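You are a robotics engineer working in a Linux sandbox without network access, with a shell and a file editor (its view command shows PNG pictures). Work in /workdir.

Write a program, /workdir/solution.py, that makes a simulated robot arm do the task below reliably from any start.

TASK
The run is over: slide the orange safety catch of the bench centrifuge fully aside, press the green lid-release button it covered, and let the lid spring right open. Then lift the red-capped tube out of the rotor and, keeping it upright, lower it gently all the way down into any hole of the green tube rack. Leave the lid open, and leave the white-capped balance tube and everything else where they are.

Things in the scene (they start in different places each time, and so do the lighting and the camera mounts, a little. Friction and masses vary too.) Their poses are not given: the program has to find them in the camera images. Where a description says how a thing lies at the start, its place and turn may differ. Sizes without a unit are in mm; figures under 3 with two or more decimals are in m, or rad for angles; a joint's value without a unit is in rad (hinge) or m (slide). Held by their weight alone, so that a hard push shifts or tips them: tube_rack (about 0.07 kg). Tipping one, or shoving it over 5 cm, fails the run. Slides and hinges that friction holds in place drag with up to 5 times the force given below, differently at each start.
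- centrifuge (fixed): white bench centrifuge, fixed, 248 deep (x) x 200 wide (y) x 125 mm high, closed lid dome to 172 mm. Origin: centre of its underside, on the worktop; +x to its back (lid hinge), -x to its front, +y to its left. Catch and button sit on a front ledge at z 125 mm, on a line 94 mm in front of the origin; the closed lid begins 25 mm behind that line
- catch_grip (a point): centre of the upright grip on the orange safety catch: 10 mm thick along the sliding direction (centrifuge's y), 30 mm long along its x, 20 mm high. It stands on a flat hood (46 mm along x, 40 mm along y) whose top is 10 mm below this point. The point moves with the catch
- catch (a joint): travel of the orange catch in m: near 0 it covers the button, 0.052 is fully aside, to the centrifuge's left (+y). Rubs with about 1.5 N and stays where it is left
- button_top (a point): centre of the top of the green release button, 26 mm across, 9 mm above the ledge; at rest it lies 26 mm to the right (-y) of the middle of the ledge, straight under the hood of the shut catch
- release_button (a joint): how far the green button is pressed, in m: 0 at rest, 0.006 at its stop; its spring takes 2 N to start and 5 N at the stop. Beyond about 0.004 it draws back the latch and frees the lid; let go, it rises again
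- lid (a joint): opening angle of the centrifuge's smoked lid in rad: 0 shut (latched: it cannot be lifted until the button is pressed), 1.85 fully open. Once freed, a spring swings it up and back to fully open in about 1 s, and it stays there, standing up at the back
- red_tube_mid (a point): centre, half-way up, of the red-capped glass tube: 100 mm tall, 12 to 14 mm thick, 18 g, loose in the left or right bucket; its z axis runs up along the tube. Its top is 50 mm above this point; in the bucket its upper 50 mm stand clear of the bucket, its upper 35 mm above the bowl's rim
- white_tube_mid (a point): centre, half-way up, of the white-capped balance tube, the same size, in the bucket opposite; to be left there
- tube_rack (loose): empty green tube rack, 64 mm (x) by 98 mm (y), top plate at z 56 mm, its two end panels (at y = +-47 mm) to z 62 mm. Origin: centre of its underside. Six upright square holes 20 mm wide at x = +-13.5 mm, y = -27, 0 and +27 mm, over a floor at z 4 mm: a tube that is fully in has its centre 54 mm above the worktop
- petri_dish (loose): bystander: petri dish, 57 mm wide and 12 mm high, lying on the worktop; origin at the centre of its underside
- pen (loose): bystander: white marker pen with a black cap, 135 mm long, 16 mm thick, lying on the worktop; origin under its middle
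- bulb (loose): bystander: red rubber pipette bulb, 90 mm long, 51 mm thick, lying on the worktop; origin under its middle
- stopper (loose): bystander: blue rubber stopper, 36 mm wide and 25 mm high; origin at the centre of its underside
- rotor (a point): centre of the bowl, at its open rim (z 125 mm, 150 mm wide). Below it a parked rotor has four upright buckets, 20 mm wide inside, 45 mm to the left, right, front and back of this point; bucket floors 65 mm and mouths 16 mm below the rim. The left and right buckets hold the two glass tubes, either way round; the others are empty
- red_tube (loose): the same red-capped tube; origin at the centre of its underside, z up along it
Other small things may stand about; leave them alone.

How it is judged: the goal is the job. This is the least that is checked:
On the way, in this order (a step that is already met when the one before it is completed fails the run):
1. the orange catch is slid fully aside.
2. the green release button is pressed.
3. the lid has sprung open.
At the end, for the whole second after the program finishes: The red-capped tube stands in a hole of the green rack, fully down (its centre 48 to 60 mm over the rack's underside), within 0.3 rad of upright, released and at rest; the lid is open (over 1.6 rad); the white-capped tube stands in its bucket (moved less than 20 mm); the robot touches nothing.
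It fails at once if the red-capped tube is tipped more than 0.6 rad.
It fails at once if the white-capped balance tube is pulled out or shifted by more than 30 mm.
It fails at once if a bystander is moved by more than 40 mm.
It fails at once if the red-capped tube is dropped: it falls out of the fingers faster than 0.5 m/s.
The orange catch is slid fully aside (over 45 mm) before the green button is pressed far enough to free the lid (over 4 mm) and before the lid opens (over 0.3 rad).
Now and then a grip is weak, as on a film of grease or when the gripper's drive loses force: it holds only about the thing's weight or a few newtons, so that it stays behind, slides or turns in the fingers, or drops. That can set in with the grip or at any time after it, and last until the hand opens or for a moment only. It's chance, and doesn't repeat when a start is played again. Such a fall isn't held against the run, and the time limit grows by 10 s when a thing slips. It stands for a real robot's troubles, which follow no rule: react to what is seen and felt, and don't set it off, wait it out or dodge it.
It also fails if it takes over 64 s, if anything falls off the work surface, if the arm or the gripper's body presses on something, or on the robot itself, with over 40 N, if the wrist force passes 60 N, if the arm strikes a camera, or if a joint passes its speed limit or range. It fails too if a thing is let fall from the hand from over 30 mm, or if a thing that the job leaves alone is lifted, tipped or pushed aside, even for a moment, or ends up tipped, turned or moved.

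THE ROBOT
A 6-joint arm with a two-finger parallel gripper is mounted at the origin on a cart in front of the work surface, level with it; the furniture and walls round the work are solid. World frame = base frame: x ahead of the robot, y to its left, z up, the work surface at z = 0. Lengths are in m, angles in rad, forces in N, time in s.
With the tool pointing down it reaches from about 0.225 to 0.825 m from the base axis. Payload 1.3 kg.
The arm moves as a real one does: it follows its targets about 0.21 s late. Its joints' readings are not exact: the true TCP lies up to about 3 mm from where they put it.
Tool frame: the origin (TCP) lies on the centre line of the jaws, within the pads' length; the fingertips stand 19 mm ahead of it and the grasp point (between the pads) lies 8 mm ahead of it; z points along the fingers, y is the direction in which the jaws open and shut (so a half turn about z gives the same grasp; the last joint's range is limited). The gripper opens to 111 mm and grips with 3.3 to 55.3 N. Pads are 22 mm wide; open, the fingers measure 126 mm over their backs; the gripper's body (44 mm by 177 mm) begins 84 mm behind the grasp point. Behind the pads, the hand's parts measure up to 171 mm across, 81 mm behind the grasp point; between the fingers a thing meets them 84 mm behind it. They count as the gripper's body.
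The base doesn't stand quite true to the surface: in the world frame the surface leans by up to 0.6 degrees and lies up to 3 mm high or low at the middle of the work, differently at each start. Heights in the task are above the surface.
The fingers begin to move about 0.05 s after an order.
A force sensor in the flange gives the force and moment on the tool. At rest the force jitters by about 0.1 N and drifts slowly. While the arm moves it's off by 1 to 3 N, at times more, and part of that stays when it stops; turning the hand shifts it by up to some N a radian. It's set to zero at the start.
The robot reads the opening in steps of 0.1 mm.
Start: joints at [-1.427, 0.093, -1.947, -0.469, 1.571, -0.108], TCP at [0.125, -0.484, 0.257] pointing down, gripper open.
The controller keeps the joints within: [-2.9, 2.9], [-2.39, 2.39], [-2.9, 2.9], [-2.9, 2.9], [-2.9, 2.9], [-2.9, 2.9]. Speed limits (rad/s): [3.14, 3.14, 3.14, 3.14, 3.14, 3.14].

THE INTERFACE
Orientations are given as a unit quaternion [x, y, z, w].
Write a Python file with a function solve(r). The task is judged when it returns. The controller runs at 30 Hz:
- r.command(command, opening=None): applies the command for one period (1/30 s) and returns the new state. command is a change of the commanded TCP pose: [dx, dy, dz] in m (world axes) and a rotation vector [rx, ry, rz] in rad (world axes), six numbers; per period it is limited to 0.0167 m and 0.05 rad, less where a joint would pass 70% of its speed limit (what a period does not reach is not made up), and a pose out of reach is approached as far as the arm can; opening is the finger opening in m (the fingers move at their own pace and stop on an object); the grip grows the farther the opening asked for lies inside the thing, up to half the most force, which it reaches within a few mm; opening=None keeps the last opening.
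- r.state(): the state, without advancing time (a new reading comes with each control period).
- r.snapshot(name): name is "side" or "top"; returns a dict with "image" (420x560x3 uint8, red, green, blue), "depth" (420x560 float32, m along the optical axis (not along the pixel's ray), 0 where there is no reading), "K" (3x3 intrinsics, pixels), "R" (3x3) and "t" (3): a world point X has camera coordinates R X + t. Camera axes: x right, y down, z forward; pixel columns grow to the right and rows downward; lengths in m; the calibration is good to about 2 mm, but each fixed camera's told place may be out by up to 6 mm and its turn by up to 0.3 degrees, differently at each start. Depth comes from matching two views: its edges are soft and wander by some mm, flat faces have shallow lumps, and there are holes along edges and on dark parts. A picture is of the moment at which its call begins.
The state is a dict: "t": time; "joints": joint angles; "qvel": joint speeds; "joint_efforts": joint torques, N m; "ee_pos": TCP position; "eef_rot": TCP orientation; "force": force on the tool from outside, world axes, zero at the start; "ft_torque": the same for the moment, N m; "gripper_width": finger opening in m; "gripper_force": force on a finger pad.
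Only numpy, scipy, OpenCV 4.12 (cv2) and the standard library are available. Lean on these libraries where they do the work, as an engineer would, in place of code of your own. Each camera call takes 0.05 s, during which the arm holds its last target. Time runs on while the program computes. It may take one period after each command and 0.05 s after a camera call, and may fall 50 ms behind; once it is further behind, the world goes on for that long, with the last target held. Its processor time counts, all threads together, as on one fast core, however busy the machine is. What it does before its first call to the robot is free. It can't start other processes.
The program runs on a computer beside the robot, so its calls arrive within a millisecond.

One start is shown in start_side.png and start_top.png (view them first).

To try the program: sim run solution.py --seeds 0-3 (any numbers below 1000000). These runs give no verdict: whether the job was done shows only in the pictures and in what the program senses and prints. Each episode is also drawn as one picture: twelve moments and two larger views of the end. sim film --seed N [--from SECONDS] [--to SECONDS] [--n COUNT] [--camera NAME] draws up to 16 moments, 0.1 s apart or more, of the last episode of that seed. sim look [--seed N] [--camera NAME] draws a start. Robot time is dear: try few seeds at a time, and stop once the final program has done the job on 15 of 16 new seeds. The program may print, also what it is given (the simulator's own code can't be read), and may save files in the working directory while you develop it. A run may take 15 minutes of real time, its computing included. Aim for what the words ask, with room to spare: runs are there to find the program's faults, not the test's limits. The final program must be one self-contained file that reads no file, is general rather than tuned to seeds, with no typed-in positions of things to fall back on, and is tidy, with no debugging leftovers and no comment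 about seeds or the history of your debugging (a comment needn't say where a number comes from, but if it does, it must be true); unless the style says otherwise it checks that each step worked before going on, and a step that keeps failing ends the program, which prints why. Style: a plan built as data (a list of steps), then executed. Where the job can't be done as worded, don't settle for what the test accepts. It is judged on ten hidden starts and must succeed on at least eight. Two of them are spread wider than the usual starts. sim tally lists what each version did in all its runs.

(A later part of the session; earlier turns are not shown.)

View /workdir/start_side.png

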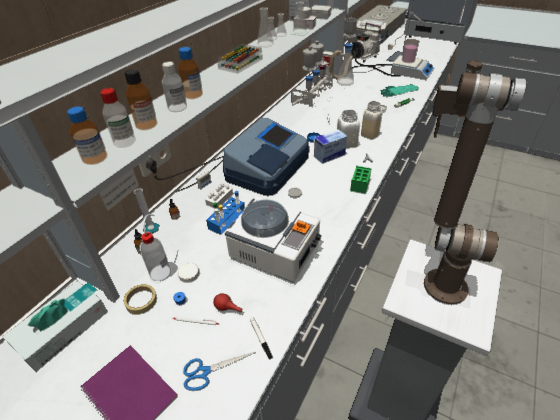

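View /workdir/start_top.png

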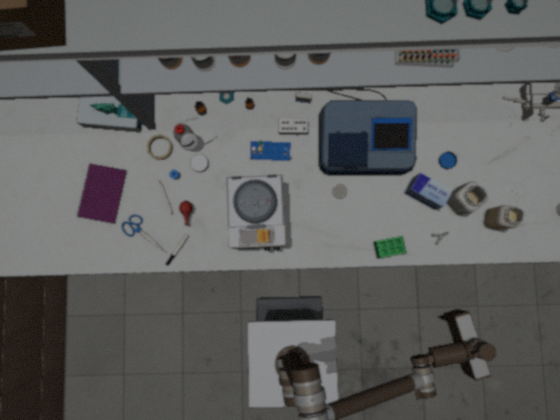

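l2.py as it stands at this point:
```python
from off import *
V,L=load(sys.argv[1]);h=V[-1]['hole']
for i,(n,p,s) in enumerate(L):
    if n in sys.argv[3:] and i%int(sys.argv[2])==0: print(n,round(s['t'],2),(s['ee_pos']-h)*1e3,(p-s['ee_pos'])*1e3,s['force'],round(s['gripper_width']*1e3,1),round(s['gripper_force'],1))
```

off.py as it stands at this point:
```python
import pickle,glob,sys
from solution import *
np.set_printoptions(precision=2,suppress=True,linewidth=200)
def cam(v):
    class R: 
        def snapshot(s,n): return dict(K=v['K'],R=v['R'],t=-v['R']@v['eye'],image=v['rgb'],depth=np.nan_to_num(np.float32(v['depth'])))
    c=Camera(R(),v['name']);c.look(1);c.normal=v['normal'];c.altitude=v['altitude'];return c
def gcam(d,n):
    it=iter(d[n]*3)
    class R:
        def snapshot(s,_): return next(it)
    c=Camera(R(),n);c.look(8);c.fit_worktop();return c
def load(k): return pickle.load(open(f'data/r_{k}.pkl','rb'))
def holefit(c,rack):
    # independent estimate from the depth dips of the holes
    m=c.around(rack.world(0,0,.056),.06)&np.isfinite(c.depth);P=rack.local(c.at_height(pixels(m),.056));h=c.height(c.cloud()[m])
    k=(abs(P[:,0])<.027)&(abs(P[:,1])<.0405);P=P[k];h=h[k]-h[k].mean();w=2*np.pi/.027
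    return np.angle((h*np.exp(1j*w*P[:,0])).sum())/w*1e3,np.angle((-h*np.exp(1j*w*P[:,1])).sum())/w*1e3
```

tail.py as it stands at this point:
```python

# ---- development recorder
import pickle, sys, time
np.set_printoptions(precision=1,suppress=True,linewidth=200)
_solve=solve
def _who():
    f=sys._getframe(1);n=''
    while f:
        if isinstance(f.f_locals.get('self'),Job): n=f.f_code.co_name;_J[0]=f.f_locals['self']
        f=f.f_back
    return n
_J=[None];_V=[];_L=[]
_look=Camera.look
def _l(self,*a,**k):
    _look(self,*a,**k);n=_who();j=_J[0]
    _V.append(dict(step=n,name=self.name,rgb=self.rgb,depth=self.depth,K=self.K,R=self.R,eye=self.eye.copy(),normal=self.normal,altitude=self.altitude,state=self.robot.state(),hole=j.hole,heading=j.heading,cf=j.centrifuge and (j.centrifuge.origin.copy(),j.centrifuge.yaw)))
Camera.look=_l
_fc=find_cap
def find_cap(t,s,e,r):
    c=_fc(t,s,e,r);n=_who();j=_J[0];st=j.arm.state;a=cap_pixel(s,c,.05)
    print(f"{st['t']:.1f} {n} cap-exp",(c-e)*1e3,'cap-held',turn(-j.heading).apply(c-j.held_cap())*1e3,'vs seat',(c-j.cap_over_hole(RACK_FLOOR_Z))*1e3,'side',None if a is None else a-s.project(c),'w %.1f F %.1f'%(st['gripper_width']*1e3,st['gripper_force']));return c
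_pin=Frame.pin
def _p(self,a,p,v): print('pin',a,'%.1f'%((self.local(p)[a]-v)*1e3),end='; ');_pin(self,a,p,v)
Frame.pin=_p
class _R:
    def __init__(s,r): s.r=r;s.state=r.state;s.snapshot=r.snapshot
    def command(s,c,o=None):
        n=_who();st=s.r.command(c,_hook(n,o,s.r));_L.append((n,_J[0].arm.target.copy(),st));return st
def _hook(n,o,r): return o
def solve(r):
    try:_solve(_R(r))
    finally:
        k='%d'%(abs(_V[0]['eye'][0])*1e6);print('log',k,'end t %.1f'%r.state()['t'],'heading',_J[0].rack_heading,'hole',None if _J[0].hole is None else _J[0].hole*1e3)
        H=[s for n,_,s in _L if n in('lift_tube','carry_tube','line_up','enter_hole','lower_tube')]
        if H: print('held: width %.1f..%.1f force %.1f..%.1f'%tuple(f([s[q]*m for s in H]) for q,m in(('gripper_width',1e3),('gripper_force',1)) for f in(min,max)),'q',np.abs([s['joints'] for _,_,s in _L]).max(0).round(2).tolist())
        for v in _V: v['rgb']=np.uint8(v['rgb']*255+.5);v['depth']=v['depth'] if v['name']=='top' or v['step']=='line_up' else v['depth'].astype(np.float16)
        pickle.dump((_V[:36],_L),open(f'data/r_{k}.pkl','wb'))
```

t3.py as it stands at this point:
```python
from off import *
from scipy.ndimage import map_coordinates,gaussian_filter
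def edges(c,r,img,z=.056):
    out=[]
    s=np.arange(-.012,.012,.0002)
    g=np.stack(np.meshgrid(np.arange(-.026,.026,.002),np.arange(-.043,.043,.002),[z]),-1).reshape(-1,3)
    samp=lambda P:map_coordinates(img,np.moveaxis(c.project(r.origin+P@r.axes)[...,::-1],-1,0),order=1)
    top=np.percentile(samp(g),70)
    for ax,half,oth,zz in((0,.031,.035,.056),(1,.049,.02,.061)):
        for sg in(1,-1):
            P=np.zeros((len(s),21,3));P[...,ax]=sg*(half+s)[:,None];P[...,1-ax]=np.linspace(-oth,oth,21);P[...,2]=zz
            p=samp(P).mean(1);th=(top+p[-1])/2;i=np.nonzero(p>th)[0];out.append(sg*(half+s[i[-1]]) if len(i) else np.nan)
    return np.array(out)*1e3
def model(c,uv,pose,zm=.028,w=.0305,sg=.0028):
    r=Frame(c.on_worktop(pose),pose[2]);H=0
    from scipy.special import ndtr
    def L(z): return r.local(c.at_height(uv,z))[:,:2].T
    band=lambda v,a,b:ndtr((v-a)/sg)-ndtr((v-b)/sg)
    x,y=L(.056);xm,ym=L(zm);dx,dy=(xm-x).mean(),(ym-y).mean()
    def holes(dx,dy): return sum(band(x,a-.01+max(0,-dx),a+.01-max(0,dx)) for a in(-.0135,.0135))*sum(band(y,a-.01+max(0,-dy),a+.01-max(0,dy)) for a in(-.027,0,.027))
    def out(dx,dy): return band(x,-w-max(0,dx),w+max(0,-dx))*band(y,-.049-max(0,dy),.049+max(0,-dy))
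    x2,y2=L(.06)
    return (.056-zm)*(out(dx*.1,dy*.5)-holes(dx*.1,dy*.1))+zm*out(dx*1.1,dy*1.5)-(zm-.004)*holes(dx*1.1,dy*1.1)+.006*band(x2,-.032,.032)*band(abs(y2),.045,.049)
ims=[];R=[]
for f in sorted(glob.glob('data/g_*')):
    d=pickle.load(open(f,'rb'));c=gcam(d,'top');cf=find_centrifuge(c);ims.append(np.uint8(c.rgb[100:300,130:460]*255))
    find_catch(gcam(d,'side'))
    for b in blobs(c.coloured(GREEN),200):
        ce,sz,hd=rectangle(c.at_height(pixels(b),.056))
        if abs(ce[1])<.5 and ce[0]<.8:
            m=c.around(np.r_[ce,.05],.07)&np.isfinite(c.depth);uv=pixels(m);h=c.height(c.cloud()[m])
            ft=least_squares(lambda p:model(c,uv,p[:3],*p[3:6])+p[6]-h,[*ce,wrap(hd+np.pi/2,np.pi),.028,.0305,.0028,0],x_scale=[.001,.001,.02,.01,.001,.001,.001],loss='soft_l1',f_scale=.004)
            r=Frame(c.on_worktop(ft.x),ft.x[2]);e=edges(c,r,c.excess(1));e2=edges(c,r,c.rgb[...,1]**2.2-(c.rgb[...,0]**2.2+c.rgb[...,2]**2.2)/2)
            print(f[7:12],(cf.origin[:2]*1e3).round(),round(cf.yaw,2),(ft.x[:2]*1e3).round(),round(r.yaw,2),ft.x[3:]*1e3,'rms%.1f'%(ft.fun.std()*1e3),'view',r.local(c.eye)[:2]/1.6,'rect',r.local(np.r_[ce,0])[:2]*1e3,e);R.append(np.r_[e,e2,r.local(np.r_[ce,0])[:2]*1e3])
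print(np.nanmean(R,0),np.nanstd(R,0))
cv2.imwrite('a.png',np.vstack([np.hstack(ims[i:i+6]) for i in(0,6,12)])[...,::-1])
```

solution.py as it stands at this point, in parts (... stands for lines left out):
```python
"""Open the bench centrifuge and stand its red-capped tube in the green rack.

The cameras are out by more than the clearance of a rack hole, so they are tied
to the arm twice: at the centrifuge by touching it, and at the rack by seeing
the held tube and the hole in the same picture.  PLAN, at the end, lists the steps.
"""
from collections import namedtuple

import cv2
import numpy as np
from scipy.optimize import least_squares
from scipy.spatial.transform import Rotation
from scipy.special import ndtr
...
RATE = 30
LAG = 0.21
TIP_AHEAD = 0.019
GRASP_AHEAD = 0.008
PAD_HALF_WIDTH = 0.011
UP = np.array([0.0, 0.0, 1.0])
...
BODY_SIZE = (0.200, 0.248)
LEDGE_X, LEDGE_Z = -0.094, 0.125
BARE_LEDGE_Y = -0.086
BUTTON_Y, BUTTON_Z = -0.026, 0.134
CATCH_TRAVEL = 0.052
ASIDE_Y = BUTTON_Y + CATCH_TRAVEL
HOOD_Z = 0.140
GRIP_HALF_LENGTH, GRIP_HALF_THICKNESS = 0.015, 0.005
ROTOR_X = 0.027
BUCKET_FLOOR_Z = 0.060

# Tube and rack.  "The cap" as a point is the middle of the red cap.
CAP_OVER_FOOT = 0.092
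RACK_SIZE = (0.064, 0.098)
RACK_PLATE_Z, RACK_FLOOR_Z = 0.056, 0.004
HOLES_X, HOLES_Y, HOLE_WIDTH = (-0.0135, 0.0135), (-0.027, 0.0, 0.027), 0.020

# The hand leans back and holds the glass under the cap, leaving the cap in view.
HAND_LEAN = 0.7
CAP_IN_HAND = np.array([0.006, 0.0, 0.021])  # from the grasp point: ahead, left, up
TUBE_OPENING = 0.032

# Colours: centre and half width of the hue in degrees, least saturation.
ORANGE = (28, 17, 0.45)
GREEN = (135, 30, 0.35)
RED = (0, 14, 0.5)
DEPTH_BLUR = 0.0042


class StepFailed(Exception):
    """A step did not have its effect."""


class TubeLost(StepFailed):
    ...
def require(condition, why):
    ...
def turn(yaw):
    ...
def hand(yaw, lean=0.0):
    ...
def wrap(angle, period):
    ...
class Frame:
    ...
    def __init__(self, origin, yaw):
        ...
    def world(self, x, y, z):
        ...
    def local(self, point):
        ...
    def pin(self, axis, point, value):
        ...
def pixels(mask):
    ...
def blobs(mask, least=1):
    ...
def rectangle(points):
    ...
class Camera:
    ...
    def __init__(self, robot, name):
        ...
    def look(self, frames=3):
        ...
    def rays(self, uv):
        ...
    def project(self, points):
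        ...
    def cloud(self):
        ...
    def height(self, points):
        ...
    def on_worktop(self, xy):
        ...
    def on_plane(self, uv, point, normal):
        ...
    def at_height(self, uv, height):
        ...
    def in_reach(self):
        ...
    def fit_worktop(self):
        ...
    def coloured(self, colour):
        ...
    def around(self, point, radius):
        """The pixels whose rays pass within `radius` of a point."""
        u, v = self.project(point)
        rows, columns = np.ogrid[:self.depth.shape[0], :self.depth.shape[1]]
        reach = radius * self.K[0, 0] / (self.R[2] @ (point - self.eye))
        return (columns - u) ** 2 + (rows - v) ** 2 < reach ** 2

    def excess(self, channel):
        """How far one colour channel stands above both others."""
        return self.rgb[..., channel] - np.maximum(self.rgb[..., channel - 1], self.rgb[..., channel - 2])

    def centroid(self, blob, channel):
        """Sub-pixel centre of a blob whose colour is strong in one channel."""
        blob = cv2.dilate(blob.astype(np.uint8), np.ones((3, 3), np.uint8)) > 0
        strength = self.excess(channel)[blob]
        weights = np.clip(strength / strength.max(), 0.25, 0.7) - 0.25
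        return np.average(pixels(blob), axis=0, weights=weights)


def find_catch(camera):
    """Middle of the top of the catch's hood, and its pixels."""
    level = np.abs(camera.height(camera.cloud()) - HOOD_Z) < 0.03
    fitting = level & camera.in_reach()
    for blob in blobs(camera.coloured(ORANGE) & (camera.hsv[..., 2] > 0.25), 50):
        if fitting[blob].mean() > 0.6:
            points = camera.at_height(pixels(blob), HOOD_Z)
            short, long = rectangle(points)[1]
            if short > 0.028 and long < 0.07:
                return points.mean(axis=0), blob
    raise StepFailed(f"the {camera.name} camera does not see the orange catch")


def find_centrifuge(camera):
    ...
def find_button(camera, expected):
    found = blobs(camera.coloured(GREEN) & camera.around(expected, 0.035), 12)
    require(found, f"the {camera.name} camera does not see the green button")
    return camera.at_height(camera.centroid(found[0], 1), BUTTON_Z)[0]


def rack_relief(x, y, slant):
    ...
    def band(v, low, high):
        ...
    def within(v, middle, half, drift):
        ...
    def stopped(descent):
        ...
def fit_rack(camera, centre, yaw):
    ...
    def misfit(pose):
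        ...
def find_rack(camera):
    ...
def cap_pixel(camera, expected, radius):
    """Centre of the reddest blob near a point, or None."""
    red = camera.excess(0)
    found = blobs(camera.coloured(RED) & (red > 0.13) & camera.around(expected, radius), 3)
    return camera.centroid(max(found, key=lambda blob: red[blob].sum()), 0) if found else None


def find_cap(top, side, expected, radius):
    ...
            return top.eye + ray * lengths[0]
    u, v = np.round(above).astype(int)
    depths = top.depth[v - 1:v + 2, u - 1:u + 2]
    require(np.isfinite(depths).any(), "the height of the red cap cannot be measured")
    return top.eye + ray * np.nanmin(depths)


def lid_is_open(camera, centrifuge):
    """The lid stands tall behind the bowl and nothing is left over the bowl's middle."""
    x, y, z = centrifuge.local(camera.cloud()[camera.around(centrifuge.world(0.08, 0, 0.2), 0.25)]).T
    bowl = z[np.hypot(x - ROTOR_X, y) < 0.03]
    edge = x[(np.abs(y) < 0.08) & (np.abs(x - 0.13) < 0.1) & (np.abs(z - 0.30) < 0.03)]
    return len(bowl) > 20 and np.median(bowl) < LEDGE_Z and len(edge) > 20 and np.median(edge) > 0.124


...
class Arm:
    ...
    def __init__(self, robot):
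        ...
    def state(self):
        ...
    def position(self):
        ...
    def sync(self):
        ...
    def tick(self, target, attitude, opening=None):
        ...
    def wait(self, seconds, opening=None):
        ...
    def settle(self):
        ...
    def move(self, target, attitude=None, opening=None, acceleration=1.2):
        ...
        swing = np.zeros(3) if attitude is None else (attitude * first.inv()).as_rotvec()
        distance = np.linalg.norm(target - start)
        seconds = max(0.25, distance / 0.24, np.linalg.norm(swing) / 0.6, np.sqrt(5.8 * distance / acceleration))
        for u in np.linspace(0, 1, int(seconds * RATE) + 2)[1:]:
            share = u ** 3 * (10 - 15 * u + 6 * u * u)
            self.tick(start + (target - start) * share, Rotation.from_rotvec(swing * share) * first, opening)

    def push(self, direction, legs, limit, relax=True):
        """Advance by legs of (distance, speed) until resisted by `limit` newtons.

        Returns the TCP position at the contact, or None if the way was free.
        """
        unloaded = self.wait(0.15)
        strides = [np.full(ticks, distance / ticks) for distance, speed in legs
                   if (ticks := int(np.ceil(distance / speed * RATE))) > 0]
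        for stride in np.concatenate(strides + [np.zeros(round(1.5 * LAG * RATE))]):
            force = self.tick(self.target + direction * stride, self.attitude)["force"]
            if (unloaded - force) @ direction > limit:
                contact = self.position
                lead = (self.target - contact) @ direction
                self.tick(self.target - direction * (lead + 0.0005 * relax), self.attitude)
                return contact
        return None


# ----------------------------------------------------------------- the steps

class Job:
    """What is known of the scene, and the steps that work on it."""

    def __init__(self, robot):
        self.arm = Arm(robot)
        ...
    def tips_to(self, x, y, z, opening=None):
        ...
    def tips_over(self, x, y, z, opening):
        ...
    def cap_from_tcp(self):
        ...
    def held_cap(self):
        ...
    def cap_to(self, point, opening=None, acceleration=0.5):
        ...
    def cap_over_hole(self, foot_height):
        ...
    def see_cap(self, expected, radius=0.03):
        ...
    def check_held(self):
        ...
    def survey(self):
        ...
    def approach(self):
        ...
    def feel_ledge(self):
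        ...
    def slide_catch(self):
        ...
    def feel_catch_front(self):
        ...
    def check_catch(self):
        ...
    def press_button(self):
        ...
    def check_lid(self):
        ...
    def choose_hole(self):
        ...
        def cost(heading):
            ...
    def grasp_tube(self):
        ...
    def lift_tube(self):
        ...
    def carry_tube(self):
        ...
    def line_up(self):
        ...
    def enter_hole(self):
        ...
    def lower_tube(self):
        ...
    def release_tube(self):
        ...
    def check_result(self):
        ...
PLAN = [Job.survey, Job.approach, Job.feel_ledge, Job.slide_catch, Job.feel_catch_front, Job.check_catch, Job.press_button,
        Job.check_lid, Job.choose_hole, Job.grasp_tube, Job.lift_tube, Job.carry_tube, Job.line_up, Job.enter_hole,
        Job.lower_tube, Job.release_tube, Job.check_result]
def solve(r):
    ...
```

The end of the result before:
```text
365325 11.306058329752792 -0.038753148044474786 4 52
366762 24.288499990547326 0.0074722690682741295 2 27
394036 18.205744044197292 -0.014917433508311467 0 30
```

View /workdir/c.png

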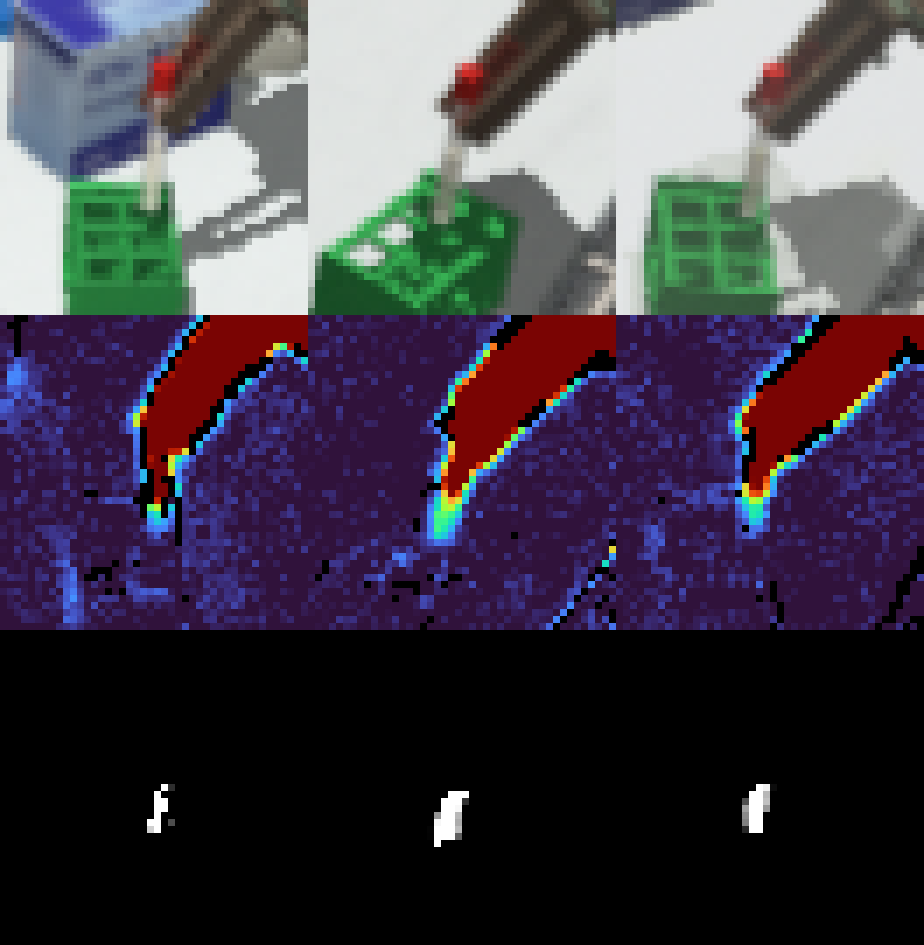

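```bash
cd /workdir; python3 - <<'E'
s=open('solution.py').read()
s=s[:s.index('# ----------------------------------------------------------------- the steps')]
s=s.replace("from collections import namedtuple","from collections import Counter, namedtuple")
s=s.replace("ROTOR_X = 0.027\nBUCKET_FLOOR_Z = 0.060","ROTOR_X = 0.027\nBUCKET_Y, BUCKET_FLOOR_Z = 0.045, 0.060")
s=s.replace('''# The hand leans back and holds the glass under the cap, leaving the cap in view.
HAND_LEAN = 0.7''','''# The hand leans, turns and holds the glass under the cap so that both cameras see the cap.
HAND_LEAN, HAND_HEADING = 0.7, 0.9''')
s=s.replace("TUBE_OPENING = 0.032\n","TUBE_OPENING = 0.028\nHOLE_SEARCH = [(0, 0), (0.003, 0), (-0.004, 0), (0, 0.004), (0, -0.004)]  # ahead, left\n")
a=s.index("    def excess(self");b=s.index("def find_catch")
s=s[:a]+'''    def centroid(self, blob, mix):
        """Sub-pixel centre of a blob that stands out in a mix of the colour channels."""
        blob = cv2.dilate(blob.astype(np.uint8), np.ones((3, 3), np.uint8)) > 0
        strength = self.rgb[blob] @ mix
        weights = np.clip(strength / strength.max(), 0.25, 0.6) - 0.25
        return np.average(pixels(blob), axis=0, weights=weights)

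    def aim(self, uv, point):
        """Correct the camera's place so that a pixel's ray passes through a known point."""
        self.eye += point - self.on_plane(uv, point, self.R[2])[0]


'''+s[b:]
s=s.replace("DEPTH_BLUR = 0.0042\n","""GREENNESS = np.float32([-0.5, 1.0, -0.5])
REDNESS = np.float32([1.0, 0.25, -1.25])  # about zero on both grey and the rack's green

DEPTH_BLUR = 0.0042  # softness of the top camera's depth edges
""")
s=s.replace("camera.centroid(found[0], 1)","camera.centroid(found[0], GREENNESS)")
s=s.replace("RED = (0, 14, 0.5)","RED = (0, 14, 0.4)")
s=s.replace('''    red = camera.excess(0)
    found = blobs(camera.coloured(RED) & (red > 0.13) & camera.around(expected, radius), 3)
    return camera.centroid(max(found, key=lambda blob: red[blob].sum()), 0) if found else None
''','''    red = (camera.rgb @ REDNESS) * (camera.coloured(RED) & camera.around(expected, radius))
    found = blobs(red > 0.4 * red.max(), 2) if red.max() > 0.2 else []
    return camera.centroid(max(found, key=lambda blob: red[blob].sum()), REDNESS) if found else None
''')
s=s.replace("def lid_is_open",'''def tube_swing(side, empty_depth, cap, heading):
    """Angle by which the foot of the held tube has turned ahead between the pads (0 if unseen).

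    The glass is found as what the side camera reads nearer than in the empty scene.
    """
    pads = Frame(cap, heading)
    near = side.around(cap - 0.06 * UP, 0.06)
    points = side.on_plane(pixels(near), cap, pads.axes[1])
    standoff = np.maximum(empty_depth[near] - (points - side.eye) @ side.R[2], 0.02)
    cover = np.nan_to_num((empty_depth[near] - side.depth[near]) / standoff)
    ahead, _, up = pads.local(points).T
    angle = np.arctan2(ahead, -up)
    free_glass = (np.abs(np.hypot(ahead, up) - 0.072) < 0.016) & (np.abs(angle) < 0.45)
    weights = np.clip(cover / 0.4 - 1, 0, 1) * free_glass
    return np.average(angle, weights=weights) if weights.sum() > 6 else 0.0


def lid_is_open''')
s=s.replace("limit, relax=True):","limit):").replace("0.0005 * relax","0.0005")
s=s.rstrip()+'''

    def unload(self, direction, contact):
        """Back off from a contact until the arm, which winds up like a spring, has come free."""
        lateral = self.target - direction * ((self.target - contact) @ direction)
        for _ in range(RATE):
            self.tick(lateral - 0.002 * direction, self.attitude)
            if (contact - self.position) @ direction > 0.0002:
                break
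        self.tick(lateral - 0.0003 * direction, self.attitude)


# ----------------------------------------------------------------- the steps

class Job:
    """What is known of the scene, and the steps that work on it."""

    def __init__(self, robot):
        self.arm = Arm(robot)
        self.top, self.side = Camera(robot, "top"), Camera(robot, "side")
        self.attempt = 0            # how often the current step has been run before
        self.centrifuge = self.rack = None
        self.shut_catch = None      # as the top camera first saw it
        self.empty_depth = None     # the side camera's first depth picture
        self.standing_cap = None    # of the tube in its bucket
        self.hole = None            # centre of the chosen hole, at worktop level
        self.rack_heading = None
        self.heading, self.lean = HAND_HEADING, HAND_LEAN
        self.cap_in_hand = CAP_IN_HAND

    # Moves of the upright hand at the ledge.

    def tips_to(self, x, y, z, opening=None):
        """Move the fingertips to a point of the centrifuge."""
        self.arm.move(self.centrifuge.world(x, y, z + TIP_AHEAD), hand(self.centrifuge.yaw), opening)

    def tips_over(self, x, y, z, opening):
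        """The same, by way of a height that clears the catch."""
        clear = HOOD_Z + 0.036
        here = self.centrifuge.local(self.arm.target)
        if here[2] - TIP_AHEAD < clear - 0.002:
            self.tips_to(*here[:2], clear)
        self.tips_to(x, y, clear, opening)
        for _ in range(10):
            if abs(self.arm.state["gripper_width"] - opening) > 0.004:
                self.arm.wait(0.1)
        self.tips_to(x, y, z)
        self.arm.wait(0.25)

    def look_at_ledge(self):
        self.tips_to(LEDGE_X - 0.1, self.centrifuge.local(self.arm.target)[1], HOOD_Z + 0.036)
        self.arm.wait(0.25)
        self.top.look()

    # Moves of the leaning hand with the tube.

    def cap_from_tcp(self):
        grasp_point = hand(self.heading, self.lean).apply([0, 0, GRASP_AHEAD])
        return grasp_point + turn(self.heading).apply(self.cap_in_hand)

    def held_cap(self):
        return self.arm.position + self.cap_from_tcp()

    def cap_to(self, point, opening=None, acceleration=0.5):
        """Move so that the cap of a held tube would be at `point`."""
        self.arm.move(point - self.cap_from_tcp(), hand(self.heading, self.lean), opening, acceleration)

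    def cap_over_hole(self, foot_height):
        return self.hole + (foot_height + CAP_OVER_FOOT) * UP

    def see_cap(self, expected):
        self.top.look(2)
        self.side.look(3)
        return find_cap(self.top, self.side, expected, 0.03)

    def check_held(self):
        if self.arm.state["gripper_width"] < 0.008:
            raise TubeLost("the tube slipped out of the fingers")

    def measure_hold(self):
        """See where the cap really is in the hand; returns the change (ahead, left, up)."""
        self.check_held()
        change = turn(-self.heading).apply(self.see_cap(self.held_cap()) - self.held_cap())
        self.cap_in_hand = self.cap_in_hand + change
        return change

    # Opening the centrifuge.

    def survey(self):
        for camera in (self.top, self.side):
            camera.look(6)
            camera.fit_worktop()
        self.centrifuge, self.rack = find_centrifuge(self.top), find_rack(self.top)
        self.shut_catch, self.empty_depth = find_catch(self.top)[0], self.side.depth
        try:
            self.centrifuge.origin += (find_catch(self.side)[0] - self.shut_catch) / 2
        except StepFailed as why:
            print(f"{why}; going by the top camera alone")

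    def approach(self):
        self.tips_to(LEDGE_X, BARE_LEDGE_Y, 0.2, opening=0.0)
        self.arm.wait(0.3)
        self.arm.settle()
        miss = np.linalg.norm(self.arm.position - self.arm.target)
        self.arm.sync()
        require(miss < 0.03, "the arm did not reach the centrifuge")

    def feel_ledge(self):
        self.tips_over(LEDGE_X - 0.003, BARE_LEDGE_Y + 0.01 * self.attempt, LEDGE_Z + 0.015, opening=0.0)
        contact = self.arm.push(-UP, [(0.03, 0.012)], limit=3.5)
        require(contact is not None, "the ledge is not where it was seen")
        self.centrifuge.pin(2, contact, LEDGE_Z + TIP_AHEAD)

    def slide_catch(self):
        """Straddle the grip and push it to its stop with the inside of one finger."""
        frame, opening, travelled = self.centrifuge, 0.05, 0.0
        slack = opening / 2 - GRIP_HALF_THICKNESS
        if self.attempt:
            self.look_at_ledge()
            travelled = (find_catch(self.top)[0] - self.shut_catch) @ frame.axes[1]
        self.tips_over(LEDGE_X, BUTTON_Y + travelled, HOOD_Z + 0.005, opening)
        legs = [(slack + CATCH_TRAVEL - travelled - 0.005, 0.04), (0.035, 0.025)]
        contact = self.arm.push(frame.axes[1], legs, limit=12.0 + 5.0 * self.attempt)
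        self.arm.move(self.arm.target - 0.008 * frame.axes[1])
        require(contact is not None, "the catch's stop was not felt")
        require(abs(frame.local(contact)[1] - slack - ASIDE_Y) < 0.02, "the catch stuck on its way")
        frame.pin(1, contact, ASIDE_Y + slack)

    def feel_catch_front(self):
        frame = self.centrifuge
        touching = LEDGE_X - GRIP_HALF_LENGTH - PAD_HALF_WIDTH
        self.tips_over(touching - 0.018, ASIDE_Y, HOOD_Z + 0.005, opening=0.0)
        contact = self.arm.push(frame.axes[0], [(0.038, 0.015)], limit=3.5)
        self.arm.move(self.arm.target - 0.008 * frame.axes[0])
        require(contact is not None, "the grip of the catch was not felt at its stop")
        frame.pin(0, contact, touching)

    def check_catch(self):
        """See the catch a full travel from the button, and tie the top camera to the felt centrifuge."""
        self.look_at_ledge()
        felt = self.centrifuge.world(LEDGE_X, BUTTON_Y, BUTTON_Z)
        seen = find_button(self.top, felt)
        travel = (find_catch(self.top)[0] - seen) @ self.centrifuge.axes[1]
        require(travel > CATCH_TRAVEL - 0.005, f"the catch is only {travel * 1000:.0f} mm aside")
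        self.top.eye += felt - seen
        self.rack.origin += felt - seen

    def press_button(self):
        self.tips_over(LEDGE_X - 0.001, BUTTON_Y, BUTTON_Z + 0.004, opening=0.0)
        contact = self.arm.push(-UP, [(0.018, 0.012)], limit=8.0 + 4.0 * self.attempt)
        self.arm.wait(0.3)
        self.tips_to(LEDGE_X - 0.004, BUTTON_Y, 0.2)
        require(contact is not None, "the button's stop was not felt")
        pressed = BUTTON_Z + TIP_AHEAD - self.centrifuge.local(contact)[2]
        require(pressed > 0.004, f"the button went down only {pressed * 1000:.1f} mm")

    def check_lid(self):
        """Look from a place to the right, where the hand hides the bowl from neither camera."""
        self.heading, self.lean = min(HAND_HEADING, self.centrifuge.yaw + 1.1), HAND_LEAN
        self.cap_in_hand = CAP_IN_HAND
        self.cap_to(self.centrifuge.world(-0.06, -0.09, 0.24), TUBE_OPENING)
        for _ in range(5):
            self.arm.wait(0.2)
            self.top.look()
            if lid_is_open(self.top, self.centrifuge):
                return
        raise StepFailed("the lid has not sprung fully open")

    # Moving the tube.

    def choose_hole(self):
        """Pick a middle hole, and a heading at which the hand's body keeps clear of tall neighbours."""
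        cloud = self.top.cloud()[self.top.around(self.rack.origin, 0.3)] - self.rack.origin
        tall = cloud[(cloud[:, 2] > 0.105) & (cloud[:, 2] < 0.2)]

        def cost(heading):
            x, y, _ = Frame(np.zeros(3), heading).local(tall).T
            return np.sum((np.abs(x + 0.09) < 0.06) & (np.abs(y) < 0.115)) + 20 * abs(heading - HAND_HEADING)

        self.rack_heading = min(HAND_HEADING + 0.15 * np.arange(-6, 4), key=cost)
        ahead = turn(self.rack_heading).apply([1, 0, 0])
        self.hole = min((self.rack.world(x, 0, 0) for x in HOLES_X), key=lambda hole: hole @ ahead)

    def find_tube(self):
        cap_z = BUCKET_FLOOR_Z + CAP_OVER_FOOT
        self.top.look()
        uv = cap_pixel(self.top, self.centrifuge.world(ROTOR_X, 0, cap_z), 0.07)
        require(uv is not None, "the red-capped tube is not in the rotor")
        self.standing_cap = self.top.at_height(uv, cap_z)[0]
        x, y, _ = self.centrifuge.local(self.standing_cap)
        require(np.hypot(x - ROTOR_X, abs(y) - BUCKET_Y) < 0.016, "the red-capped tube is not in a bucket")

    def grasp_tube(self):
        cap = self.standing_cap
        self.cap_to(cap + 0.06 * UP, TUBE_OPENING, acceleration=1.0)
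        self.arm.wait(0.15)
        self.cap_to(cap + 0.01 * UP)
        self.arm.wait(0.2)
        free = self.arm.push(-UP, [(0.01, 0.02)], limit=3.5) is None
        if free:
            self.arm.wait(0.3, opening=0.016)
            self.arm.wait(0.3, opening=0.0)
        if not (free and 0.009 < self.arm.state["gripper_width"] < 0.016):
            self.leave_tube()
            raise StepFailed("the fingers did not close on the tube")
        self.side.look(2)
        uv = cap_pixel(self.side, cap, 0.035)
        if uv is not None:
            self.side.aim(uv, cap)

    def leave_tube(self):
        self.arm.wait(0.4, TUBE_OPENING)
        self.arm.move(self.arm.target + 0.06 * UP)

    def lift_tube(self):
        """Lift, and see that the tube has come along while its foot is still in the bucket."""
        self.arm.move(self.arm.target + 0.025 * UP, acceleration=0.4)
        self.arm.wait(0.4)
        behind = -self.measure_hold()[2]
        if behind > 0.005:
            self.arm.push(-UP, [(max(0.025 - behind, 0.001), 0.02)], limit=2.5)
            self.leave_tube()
            raise TubeLost(f"the tube slid {behind * 1000:.0f} mm in the fingers")
        self.arm.move(self.arm.target + 0.11 * UP, acceleration=0.5)
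        self.check_held()

    def carry_tube(self):
        height = (self.arm.target + self.cap_from_tcp())[2]
        self.heading = self.rack_heading
        self.cap_to(np.r_[self.hole[:2], height])
        self.check_held()

    def line_up(self):
        """Hover well over the hole; measure how the tube sits in the hand, and right it if it has turned."""
        hover = self.cap_over_hole(RACK_PLATE_Z + 0.04)
        self.cap_to(hover)
        self.arm.settle()
        self.measure_hold()
        swing = tube_swing(self.side, self.empty_depth, self.held_cap(), self.heading)
        if abs(swing) > (0.04 if self.attempt else 0.07):
            self.lean -= swing
            self.cap_to(hover)
            self.arm.settle()
            self.measure_hold()

    def enter_hole(self):
        nudge = turn(self.heading).apply([*HOLE_SEARCH[self.attempt % len(HOLE_SEARCH)], 0])
        self.cap_to(self.cap_over_hole(RACK_PLATE_Z + 0.01) + nudge)
        self.arm.settle()
        contact = self.arm.push(-UP, [(0.022, 0.015)], limit=2.5)
        require(contact is None, "the tube's foot met the rack's top plate")
        require(self.measure_hold()[2] < 0.005, "the rack pushed the tube up in the fingers")

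    def lower_tube(self):
        seated = self.cap_over_hole(RACK_FLOOR_Z)
        way = (self.held_cap() - seated)[2]
        contact = self.arm.push(-UP, [(way - 0.008, 0.025), (0.016, 0.008)], limit=2.0 + 0.5 * self.attempt)
        if contact is not None:
            self.arm.unload(-UP, contact)
        self.measure_hold()
        left = (self.held_cap() - seated)[2]
        require(left < 0.009, f"the tube stopped {left * 1000:.0f} mm short of the rack's floor")

    def release_tube(self):
        self.arm.wait(0.3, opening=0.016)
        self.arm.wait(0.3, TUBE_OPENING)
        require(self.arm.state["gripper_width"] > TUBE_OPENING - 0.004, "the fingers did not open")
        self.arm.move(self.arm.target - self.arm.attitude.apply([0, 0, 0.09]), acceleration=0.5)
        self.arm.wait(0.4)

    def check_result(self):
        seated = self.cap_over_hole(RACK_FLOOR_Z)
        off = self.see_cap(seated) - seated
        require(abs(off[2]) < 0.012 and np.hypot(*off[:2]) < 0.018, "the tube does not stand in its hole")
        require(lid_is_open(self.top, self.centrifuge), "the lid is no longer open")


# ------------------------------------------------------------------ the plan

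# After a failure the plan resumes at `back_to` (by default the step itself), or at `if_lost`
# when the tube has left the fingers.  A step that has failed `tries` times ends the program.
Step = namedtuple("Step", "action tries back_to if_lost", defaults=(2, None, None))

PLAN = [
    Step(Job.survey, tries=3),
    Step(Job.approach),
    Step(Job.feel_ledge),
    Step(Job.slide_catch),
    Step(Job.feel_catch_front, back_to=Job.slide_catch),
    Step(Job.check_catch, back_to=Job.slide_catch),
    Step(Job.press_button),
    Step(Job.check_lid, back_to=Job.press_button),
    Step(Job.choose_hole),
    Step(Job.find_tube),
    Step(Job.grasp_tube, tries=3, back_to=Job.check_lid),
    Step(Job.lift_tube, tries=3, if_lost=Job.check_lid),
    Step(Job.carry_tube, if_lost=Job.check_lid),
    Step(Job.line_up, tries=3, if_lost=Job.release_tube),
    Step(Job.enter_hole, tries=len(HOLE_SEARCH), back_to=Job.line_up, if_lost=Job.release_tube),
    Step(Job.lower_tube, tries=3, back_to=Job.line_up, if_lost=Job.release_tube),
    Step(Job.release_tube),
    Step(Job.check_result),
]


def execute(plan, job):
    actions = [step.action for step in plan]
    runs, failures = Counter(), Counter()
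    index = 0
    while index < len(plan):
        step = plan[index]
        job.attempt = runs[step]
        runs[step] += 1
        try:
            step.action(job)
            index += 1
        except StepFailed as why:
            failures[step] += 1
            if failures[step] >= step.tries:
                print(f"Giving up at {step.action.__name__}: {why}.")
                return
            resume = (step.if_lost if isinstance(why, TubeLost) else step.back_to) or step.action
            print(f"{step.action.__name__}: {why}; resuming at {resume.__name__}.")
            index = actions.index(resume)
    print("Done: the red-capped tube stands in the rack and the lid is open.")


def solve(r):
    execute(PLAN, Job(r))
'''
open('solution.py','w').write(s)
t=open('tail.py').read()
t=t.replace("_pin=Frame.pin","""_ts=tube_swing
def tube_swing(*a):
    x=_ts(*a);print('swing %.3f'%x);return x
_pin=Frame.pin""").replace("cap-exp\",(c-e)*1e3,","\",")
open('tail.py','w').write(t)
E
cat solution.py tail.py > dev.py && sim run dev.py --seeds 4-7
```

```text
seed 4: ran (42.47 s, 0.13 s of it while the program computed)
  peaks (forces smoothed over 0.04 s; joint_speed as a share of its limit): {'wrist_N': 16.34, 'joint_speed': 0.39}
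  printed:
    pin 2 7.1; pin 1 -2.2; pin 0 1.9; 26.2 lift_tube  cap-held [-1.  -0.  -2.5] vs seat [146.7 368.4  76.7] side [-0.4 -0.1] w 11.8 F 27.6
    31.4 line_up  cap-held [0.8 0.1 3.1] vs seat [ 0.3  1.  95.2] side [-0.6 -0.1] w 11.8 F 27.6
    swing 0.006
    34.7 enter_hole  cap-held [-1.2 -0.2 -3. ] vs seat [-0.6 -0.6 37.1] side [-0.7 -0.1] w 11.8 F 27.6
    38.8 lower_tube  cap-held [-0.2  1.2  2.9] vs seat [-2.2  0.6  1.7] side [-0.9 -0.1] w 11.8 F 27.6
    41.1 check_result  cap-held [ 58.5  -0.9 -69.1] vs seat [-0.6  0.1  0.5] side [-0.8 -0.1] w 28.0 F 0.0
    Done: the red-capped tube stands in the rack and the lid is open.
    log 394036 end t 41.1 heading 0.9 hole [ 404.3 -256.9    3.7]
    held: width 11.8..11.8 force 27.6..27.7 q [1.43, 0.56, 2.44, 1.69, 2.27, 2.09]
seed 5: ran (44.28 s, 0.12 s of it while the program computed)
  peaks (forces smoothed over 0.04 s; joint_speed as a share of its limit): {'wrist_N': 19.35, 'joint_speed': 0.44}
  printed:
    pin 2 -2.2; pin 1 -6.5; pin 0 2.9; 27.1 lift_tube  cap-held [-0.6  0.3 -1.2] vs seat [-39.9 547.7  84.5] side [-0.2 -0. ] w 11.8 F 27.6
    33.0 line_up  cap-held [-2.2 -2.4 -1.9] vs seat [ 0.4 -3.3 90.2] side [-0.6 -0.1] w 11.8 F 27.6
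    swing 0.045
    36.4 enter_hole  cap-held [-0.   0.8  3.2] vs seat [-0.6  0.6 43.3] side [-0.8 -0.1] w 11.8 F 27.6
    40.6 lower_tube  cap-held [-0.4 -0.7 -2.8] vs seat [-1.4  0.3 -2.4] side [-0.8 -0.1] w 11.8 F 27.6
    42.9 check_result  cap-held [ 57.9   2.7 -65.4] vs seat [-1.8  2.6  1.1] side [-0.8 -0.1] w 28.0 F 0.0
    Done: the red-capped tube stands in the rack and the lid is open.
    log 358969 end t 42.9 heading 0.9 hole [ 564.5 -311.3   -5. ]
    held: width 11.8..11.8 force 27.6..27.7 q [1.43, 0.71, 2.55, 1.9, 2.27, 1.86]
seed 6: ran (42.48 s, 0.14 s of it while the program computed)
  peaks (forces smoothed over 0.04 s; joint_speed as a share of its limit): {'wrist_N': 18.71, 'joint_speed': 0.37}
  printed:
    pin 2 -2.9; pin 1 -3.5; pin 0 -1.1; 26.8 lift_tube  cap-held [-1.5  1.4  1.2] vs seat [158.9 249.3  81.1] side [-0.4 -0.1] w 11.8 F 27.6
    31.9 line_up  cap-held [ 1.2 -1.9 -0.6] vs seat [ 2.3  0.7 91.5] side [0.5 0.1] w 11.8 F 27.6
    swing 0.005
    35.1 enter_hole  cap-held [ 0.  -0.3 -0. ] vs seat [ 0.3  0.7 40. ] side [0.5 0.1] w 11.8 F 27.6
    38.8 lower_tube  cap-held [-0.5  0.8 -1. ] vs seat [-1.2  1.   0.8] side [0.5 0.1] w 11.8 F 27.6
    41.1 check_result  cap-held [ 57.9  -2.4 -67.9] vs seat [ 1.3 -0.6  0.6] side [0.5 0.1] w 28.0 F 0.0
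    Done: the red-capped tube stands in the rack and the lid is open.
    log 378550 end t 41.1 heading 0.9 hole [ 393.3 -160.2    2.6]
    held: width 11.8..11.8 force 27.6..27.6 q [1.43, 0.55, 2.47, 1.65, 2.27, 1.99]
seed 7: ran (61.45 s, 0.15 s of it while the program computed)
  peaks (forces smoothed over 0.04 s; joint_speed as a share of its limit): {'wrist_N': 16.52, 'joint_speed': 0.4}
  printed:
    pin 2 -3.7; pin 1 -4.2; pin 0 -0.8; 26.7 lift_tube  cap-held [  0.7   1.  -10.4] vs seat [128.1 205.   73.5] side [-0.6 -0.1] w 11.6 F 27.5
    lift_tube: the tube slid 10 mm in the fingers; resuming at check_lid.
    35.2 lift_tube  cap-held [-2.3  1.   1.3] vs seat [127.6 202.6  85.2] side [-0.3 -0. ] w 11.8 F 27.6
    40.1 line_up  cap-held [ 1.3 -1.6  1.4] vs seat [ 2.1  1.8 93.4] side [0.1 0. ] w 11.8 F 27.6
    swing 0.006
    enter_hole: the tube's foot met the rack's top plate; resuming at line_up.
    43.8 line_up  cap-held [-0.  -0.1 -0.5] vs seat [ 0.1  2.  91.5] side [0.1 0. ] w 11.8 F 27.6
    swing -0.018
    enter_hole: the tube's foot met the rack's top plate; resuming at line_up.
    47.5 line_up  cap-held [-0.2  0.1  0. ] vs seat [-0.2  1.7 92.1] side [0.1 0. ] w 11.8 F 27.6
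    swing 0.007
    enter_hole: the tube's foot met the rack's top plate; resuming at line_up.
    51.1 line_up  cap-held [ 0.2 -0.  -0.2] vs seat [ 0.2  2.  91.8] side [0.1 0. ] w 11.8 F 27.6
    swing -0.009
    54.4 enter_hole  cap-held [ 0.3 -0.2  0. ] vs seat [-2.7  4.4 40.1] side [0.2 0. ] w 11.8 F 27.6
    57.8 lower_tube  cap-held [-0.4  0.3 -1.1] vs seat [-3.7  4.4  3.1] side [0.2 0. ] w 11.8 F 27.6
    60.1 check_result  cap-held [ 58.2  -1.6 -67.1] vs seat [-1.8  3.7  3.8] side [0.1 0. ] w 28.0 F 0.0
    Done: the red-capped tube stands in the rack and the lid is open.
    log 375550 end t 60.1 heading 0.9 hole [ 426.2 -175.3   -2.2]
    held: width 11.6..28.0 force 0.0..27.6 q [1.42, 0.52, 2.43, 1.52, 2.27, 1.93]
seed 4 drawn, picture: /workdir/pics/film_32_4.png
seed 5 drawn, picture: /workdir/pics/film_32_5.png
seed 6 drawn, picture: /workdir/pics/film_32_6.png
seed 7 drawn, picture: /workdir/pics/film_32_7.png
4 run
```

```bash
cd /workdir; python3 l2.py 375550 3 enter_hole | awk 'NR>9 && NR<22 || NR>66'; cat > t6.py <<'E'
from off import *
src=open('t3.py').read();exec(src[src.index('from scipy.nd'):src.index('def model')])
V,L=load(sys.argv[1])
for v in V:
    if v['name']=='top' and v['step'] in('survey','check_lid','find_tube','check_result'):
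        c=cam(v)
        try:r=find_rack(c);r=Frame(r.origin,wrap(r.yaw,np.pi));print(v['step'],c.eye*1e3,r.origin*1e3,r.yaw,edges(c,r,c.rgb@GREENNESS))
        except Exception as e:print(e)
for v in V:
    if v['name']=='top' and v['step'] in('lift_tube','line_up'):print(v['step'],(Rotation.from_quat(v['state']['eef_rot'])*hand(v['heading'],.7).inv()).as_rotvec()*1e3)
rows=[]
for n in('top','side'):
    row=[]
    vs=[v for v in V if v['name']==n and v['step'] in('lift_tube','line_up','enter_hole','check_result')]
    for v in vs[:3]+vs[-2:]:
        c=cam(v);p=v['hole']+[0,0,.11] if v['step']!='lift_tube' else v['state']['ee_pos'];cx,cy=c.project(p).astype(int);h=18 if n=='top' else 30
        im=cv2.resize(np.uint8(np.clip(v['rgb'][cy-h:cy+h,cx-18:cx+18]*(1.5 if n=='top' else 1.),0,255)),None,fx=10,fy=10,interpolation=cv2.INTER_NEAREST)
        for z in(.056,.096):cv2.circle(im,tuple(int(x) for x in (c.project(v['hole']+[0,0,z])-[cx-18,cy-h]+.5)*10),2,(0,0,255),-1)
        row.append(im)
    rows.append(np.hstack(row))
cv2.imwrite('c.png',np.vstack(rows)[...,::-1])
E
python3 t6.py 375550
```

View /workdir/c.png

```text
enter_hole 41.0 [ -6.47  -5.45 141.03] [-0.33 -2.11 -0.56] [-4.11 -0.87 -1.58] 11.8 27.6
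enter_hole 41.1 [ -6.57  -5.66 140.82] [-0.23 -1.89 -0.35] [-3.96 -1.12 -1.01] 11.8 27.6
enter_hole 41.2 [ -6.63  -5.75 140.72] [-0.16 -1.8  -0.25] [-4.15 -1.23 -1.26] 11.8 27.6
enter_hole 41.3 [ -6.7   -5.8  140.63] [-0.1  -1.75 -0.16] [-4.1  -1.   -0.74] 11.8 27.6
enter_hole 41.4 [ -6.71  -5.8  140.59] [-0.08 -1.76 -1.12] [-4.27 -0.87 -0.89] 11.8 27.6
enter_hole 41.5 [ -6.67  -5.84 140.22] [-0.12 -1.72 -2.25] [-4.25 -1.01 -0.57] 11.8 27.6
enter_hole 41.6 [ -6.72  -5.8  139.15] [-0.08 -1.76 -2.68] [-5.07 -0.23 -0.61] 11.8 27.6
enter_hole 41.7 [ -6.73  -5.78 137.81] [-0.06 -1.78 -2.84] [-3.93 -0.85 -1.7 ] 11.8 27.6
enter_hole 41.8 [ -6.74  -5.77 136.37] [-0.06 -1.78 -2.9 ] [-4.01 -1.   -1.49] 11.8 27.6
enter_hole 41.9 [ -6.74  -5.78 134.9 ] [-0.06 -1.78 -2.93] [-3.9  -1.12 -1.89] 11.8 27.6
enter_hole 42.0 [ -6.44  -5.76 133.79] [-0.35 -1.79 -3.32] [-4.62 -0.84 -0.48] 11.8 27.6
enter_hole 42.1 [ -5.39  -6.17 133.72] [-1.4  -1.39 -4.75] [-4.96 -0.71  2.88] 11.8 27.6
enter_hole 51.35 [ -6.49  -5.56 170.96] [-1.06 -1.15 -8.93] [-4.75 -0.61 -2.06] 11.8 27.6
enter_hole 51.45 [ -4.22  -7.56 172.13] [ -4.32   1.57 -19.18] [-3.96 -0.63 -1.51] 11.8 27.6
enter_hole 51.55 [ -5.67  -6.25 164.16] [ -3.73   0.87 -19.02] [-4.71 -0.39 -0.97] 11.8 27.6
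enter_hole 51.65 [ -7.11  -4.7  154.99] [ -2.69  -0.38 -13.53] [-3.77 -0.01 -0.56] 11.8 27.6
enter_hole 51.75 [ -8.33  -3.43 147.68] [-1.5  -1.63 -6.57] [-4.   -0.79 -0.82] 11.8 27.6
enter_hole 51.85 [ -8.82  -2.89 144.02] [-1.02 -2.17 -2.9 ] [-3.5  -0.91 -1.55] 11.8 27.6
enter_hole 51.95 [ -9.01  -2.68 142.48] [-0.83 -2.38 -1.37] [-4.03 -1.53 -1.52] 11.8 27.6
enter_hole 52.05 [ -9.13  -2.58 141.84] [-0.71 -2.48 -0.72] [-4.07 -1.9  -0.86] 11.8 27.6
enter_hole 52.15 [ -9.24  -2.53 141.52] [-0.59 -2.53 -0.41] [-4.43 -1.52 -1.44] 11.8 27.6
enter_hole 52.25 [ -9.31  -2.52 141.39] [-0.52 -2.54 -0.27] [-4.29 -1.5  -1.25] 11.8 27.6
enter_hole 52.35 [ -9.5   -2.84 141.31] [-0.34 -2.22 -0.19] [-5.36 -1.55 -0.41] 11.8 27.6
enter_hole 52.45 [ -9.59  -3.06 141.24] [-0.25 -2.   -1.62] [-4.23 -1.49 -0.93] 11.8 27.6
enter_hole 52.55 [ -9.69  -3.23 140.55] [-0.15 -1.83 -2.43] [-4.51 -1.3  -0.92] 11.8 27.6
enter_hole 52.65 [ -9.75  -3.26 139.36] [-0.09 -1.8  -2.75] [-5.14 -0.34 -1.1 ] 11.8 27.6
enter_hole 52.75 [ -9.77  -3.26 137.97] [-0.06 -1.79 -2.86] [-4.22 -0.53 -2.4 ] 11.8 27.6
enter_hole 52.85 [ -9.78  -3.26 136.52] [-0.06 -1.79 -2.9 ] [-3.83 -0.43 -1.85] 11.8 27.6
enter_hole 52.95 [ -9.78  -3.26 135.04] [-0.06 -1.79 -2.92] [-4.38 -1.05 -1.42] 11.8 27.6
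enter_hole 53.05 [ -9.77  -3.27 133.55] [-0.06 -1.79 -2.93] [-3.83 -0.31 -1.62] 11.8 27.6
enter_hole 53.15 [ -9.77  -3.27 132.06] [-0.07 -1.79 -2.94] [-4.3  -0.23 -1.04] 11.8 27.6
enter_hole 53.25 [ -9.77  -3.27 130.56] [-0.07 -1.79 -2.95] [-4.53 -0.49 -1.29] 11.8 27.6
enter_hole 53.35 [ -9.77  -3.27 129.07] [-0.07 -1.78 -2.95] [-4.33 -0.45 -0.99] 11.8 27.6
enter_hole 53.45 [ -9.77  -3.28 127.57] [-0.07 -1.78 -2.95] [-4.99 -1.   -1.18] 11.8 27.6
enter_hole 53.55 [ -9.77  -3.28 126.07] [-0.07 -1.78 -2.95] [-4.1  -0.88 -0.26] 11.8 27.6
enter_hole 53.65 [ -9.77  -3.28 124.57] [-0.07 -1.78 -2.96] [-4.5 -0.9  0.1] 11.8 27.6
enter_hole 53.75 [ -9.77  -3.28 123.07] [-0.07 -1.78 -2.95] [-5.03 -0.88 -0.72] 11.8 27.6
enter_hole 53.85 [ -9.77  -3.27 121.57] [-0.07 -1.78 -2.45] [-4.39 -0.31 -0.58] 11.8 27.6
enter_hole 53.95 [ -9.82  -3.23 120.21] [-0.01 -1.82 -1.09] [-4.31 -0.77 -0.45] 11.8 27.6
enter_hole 54.05 [ -9.79  -3.26 119.58] [-0.04 -1.8  -0.47] [-4.54 -0.68 -0.8 ] 11.8 27.6
survey [ 375.55   28.5  1668.1 ] [ 440.61 -168.26    0.  ] 0.5219901467969326 [ 31.  -31.2  49.6 -47.8]
the green rack is not in clear view
the green rack is not in clear view
the green rack is not in clear view
the green rack is not in clear view
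check_result [ 372.87   27.49 1661.94] [ 434.48 -165.73   -2.2 ] 0.47023486887941335 [ 32.2 -30.   49.8 -47.6]
lift_tube [-0.04  0.46  0.22]
lift_tube [-0.44 -0.05  0.57]
line_up [-0.26 -0.3  -0.08]
line_up [-0.03  0.12  0.34]
line_up [-0.14 -0.08  0.02]
line_up [0.03 0.09 0.1 ]
```

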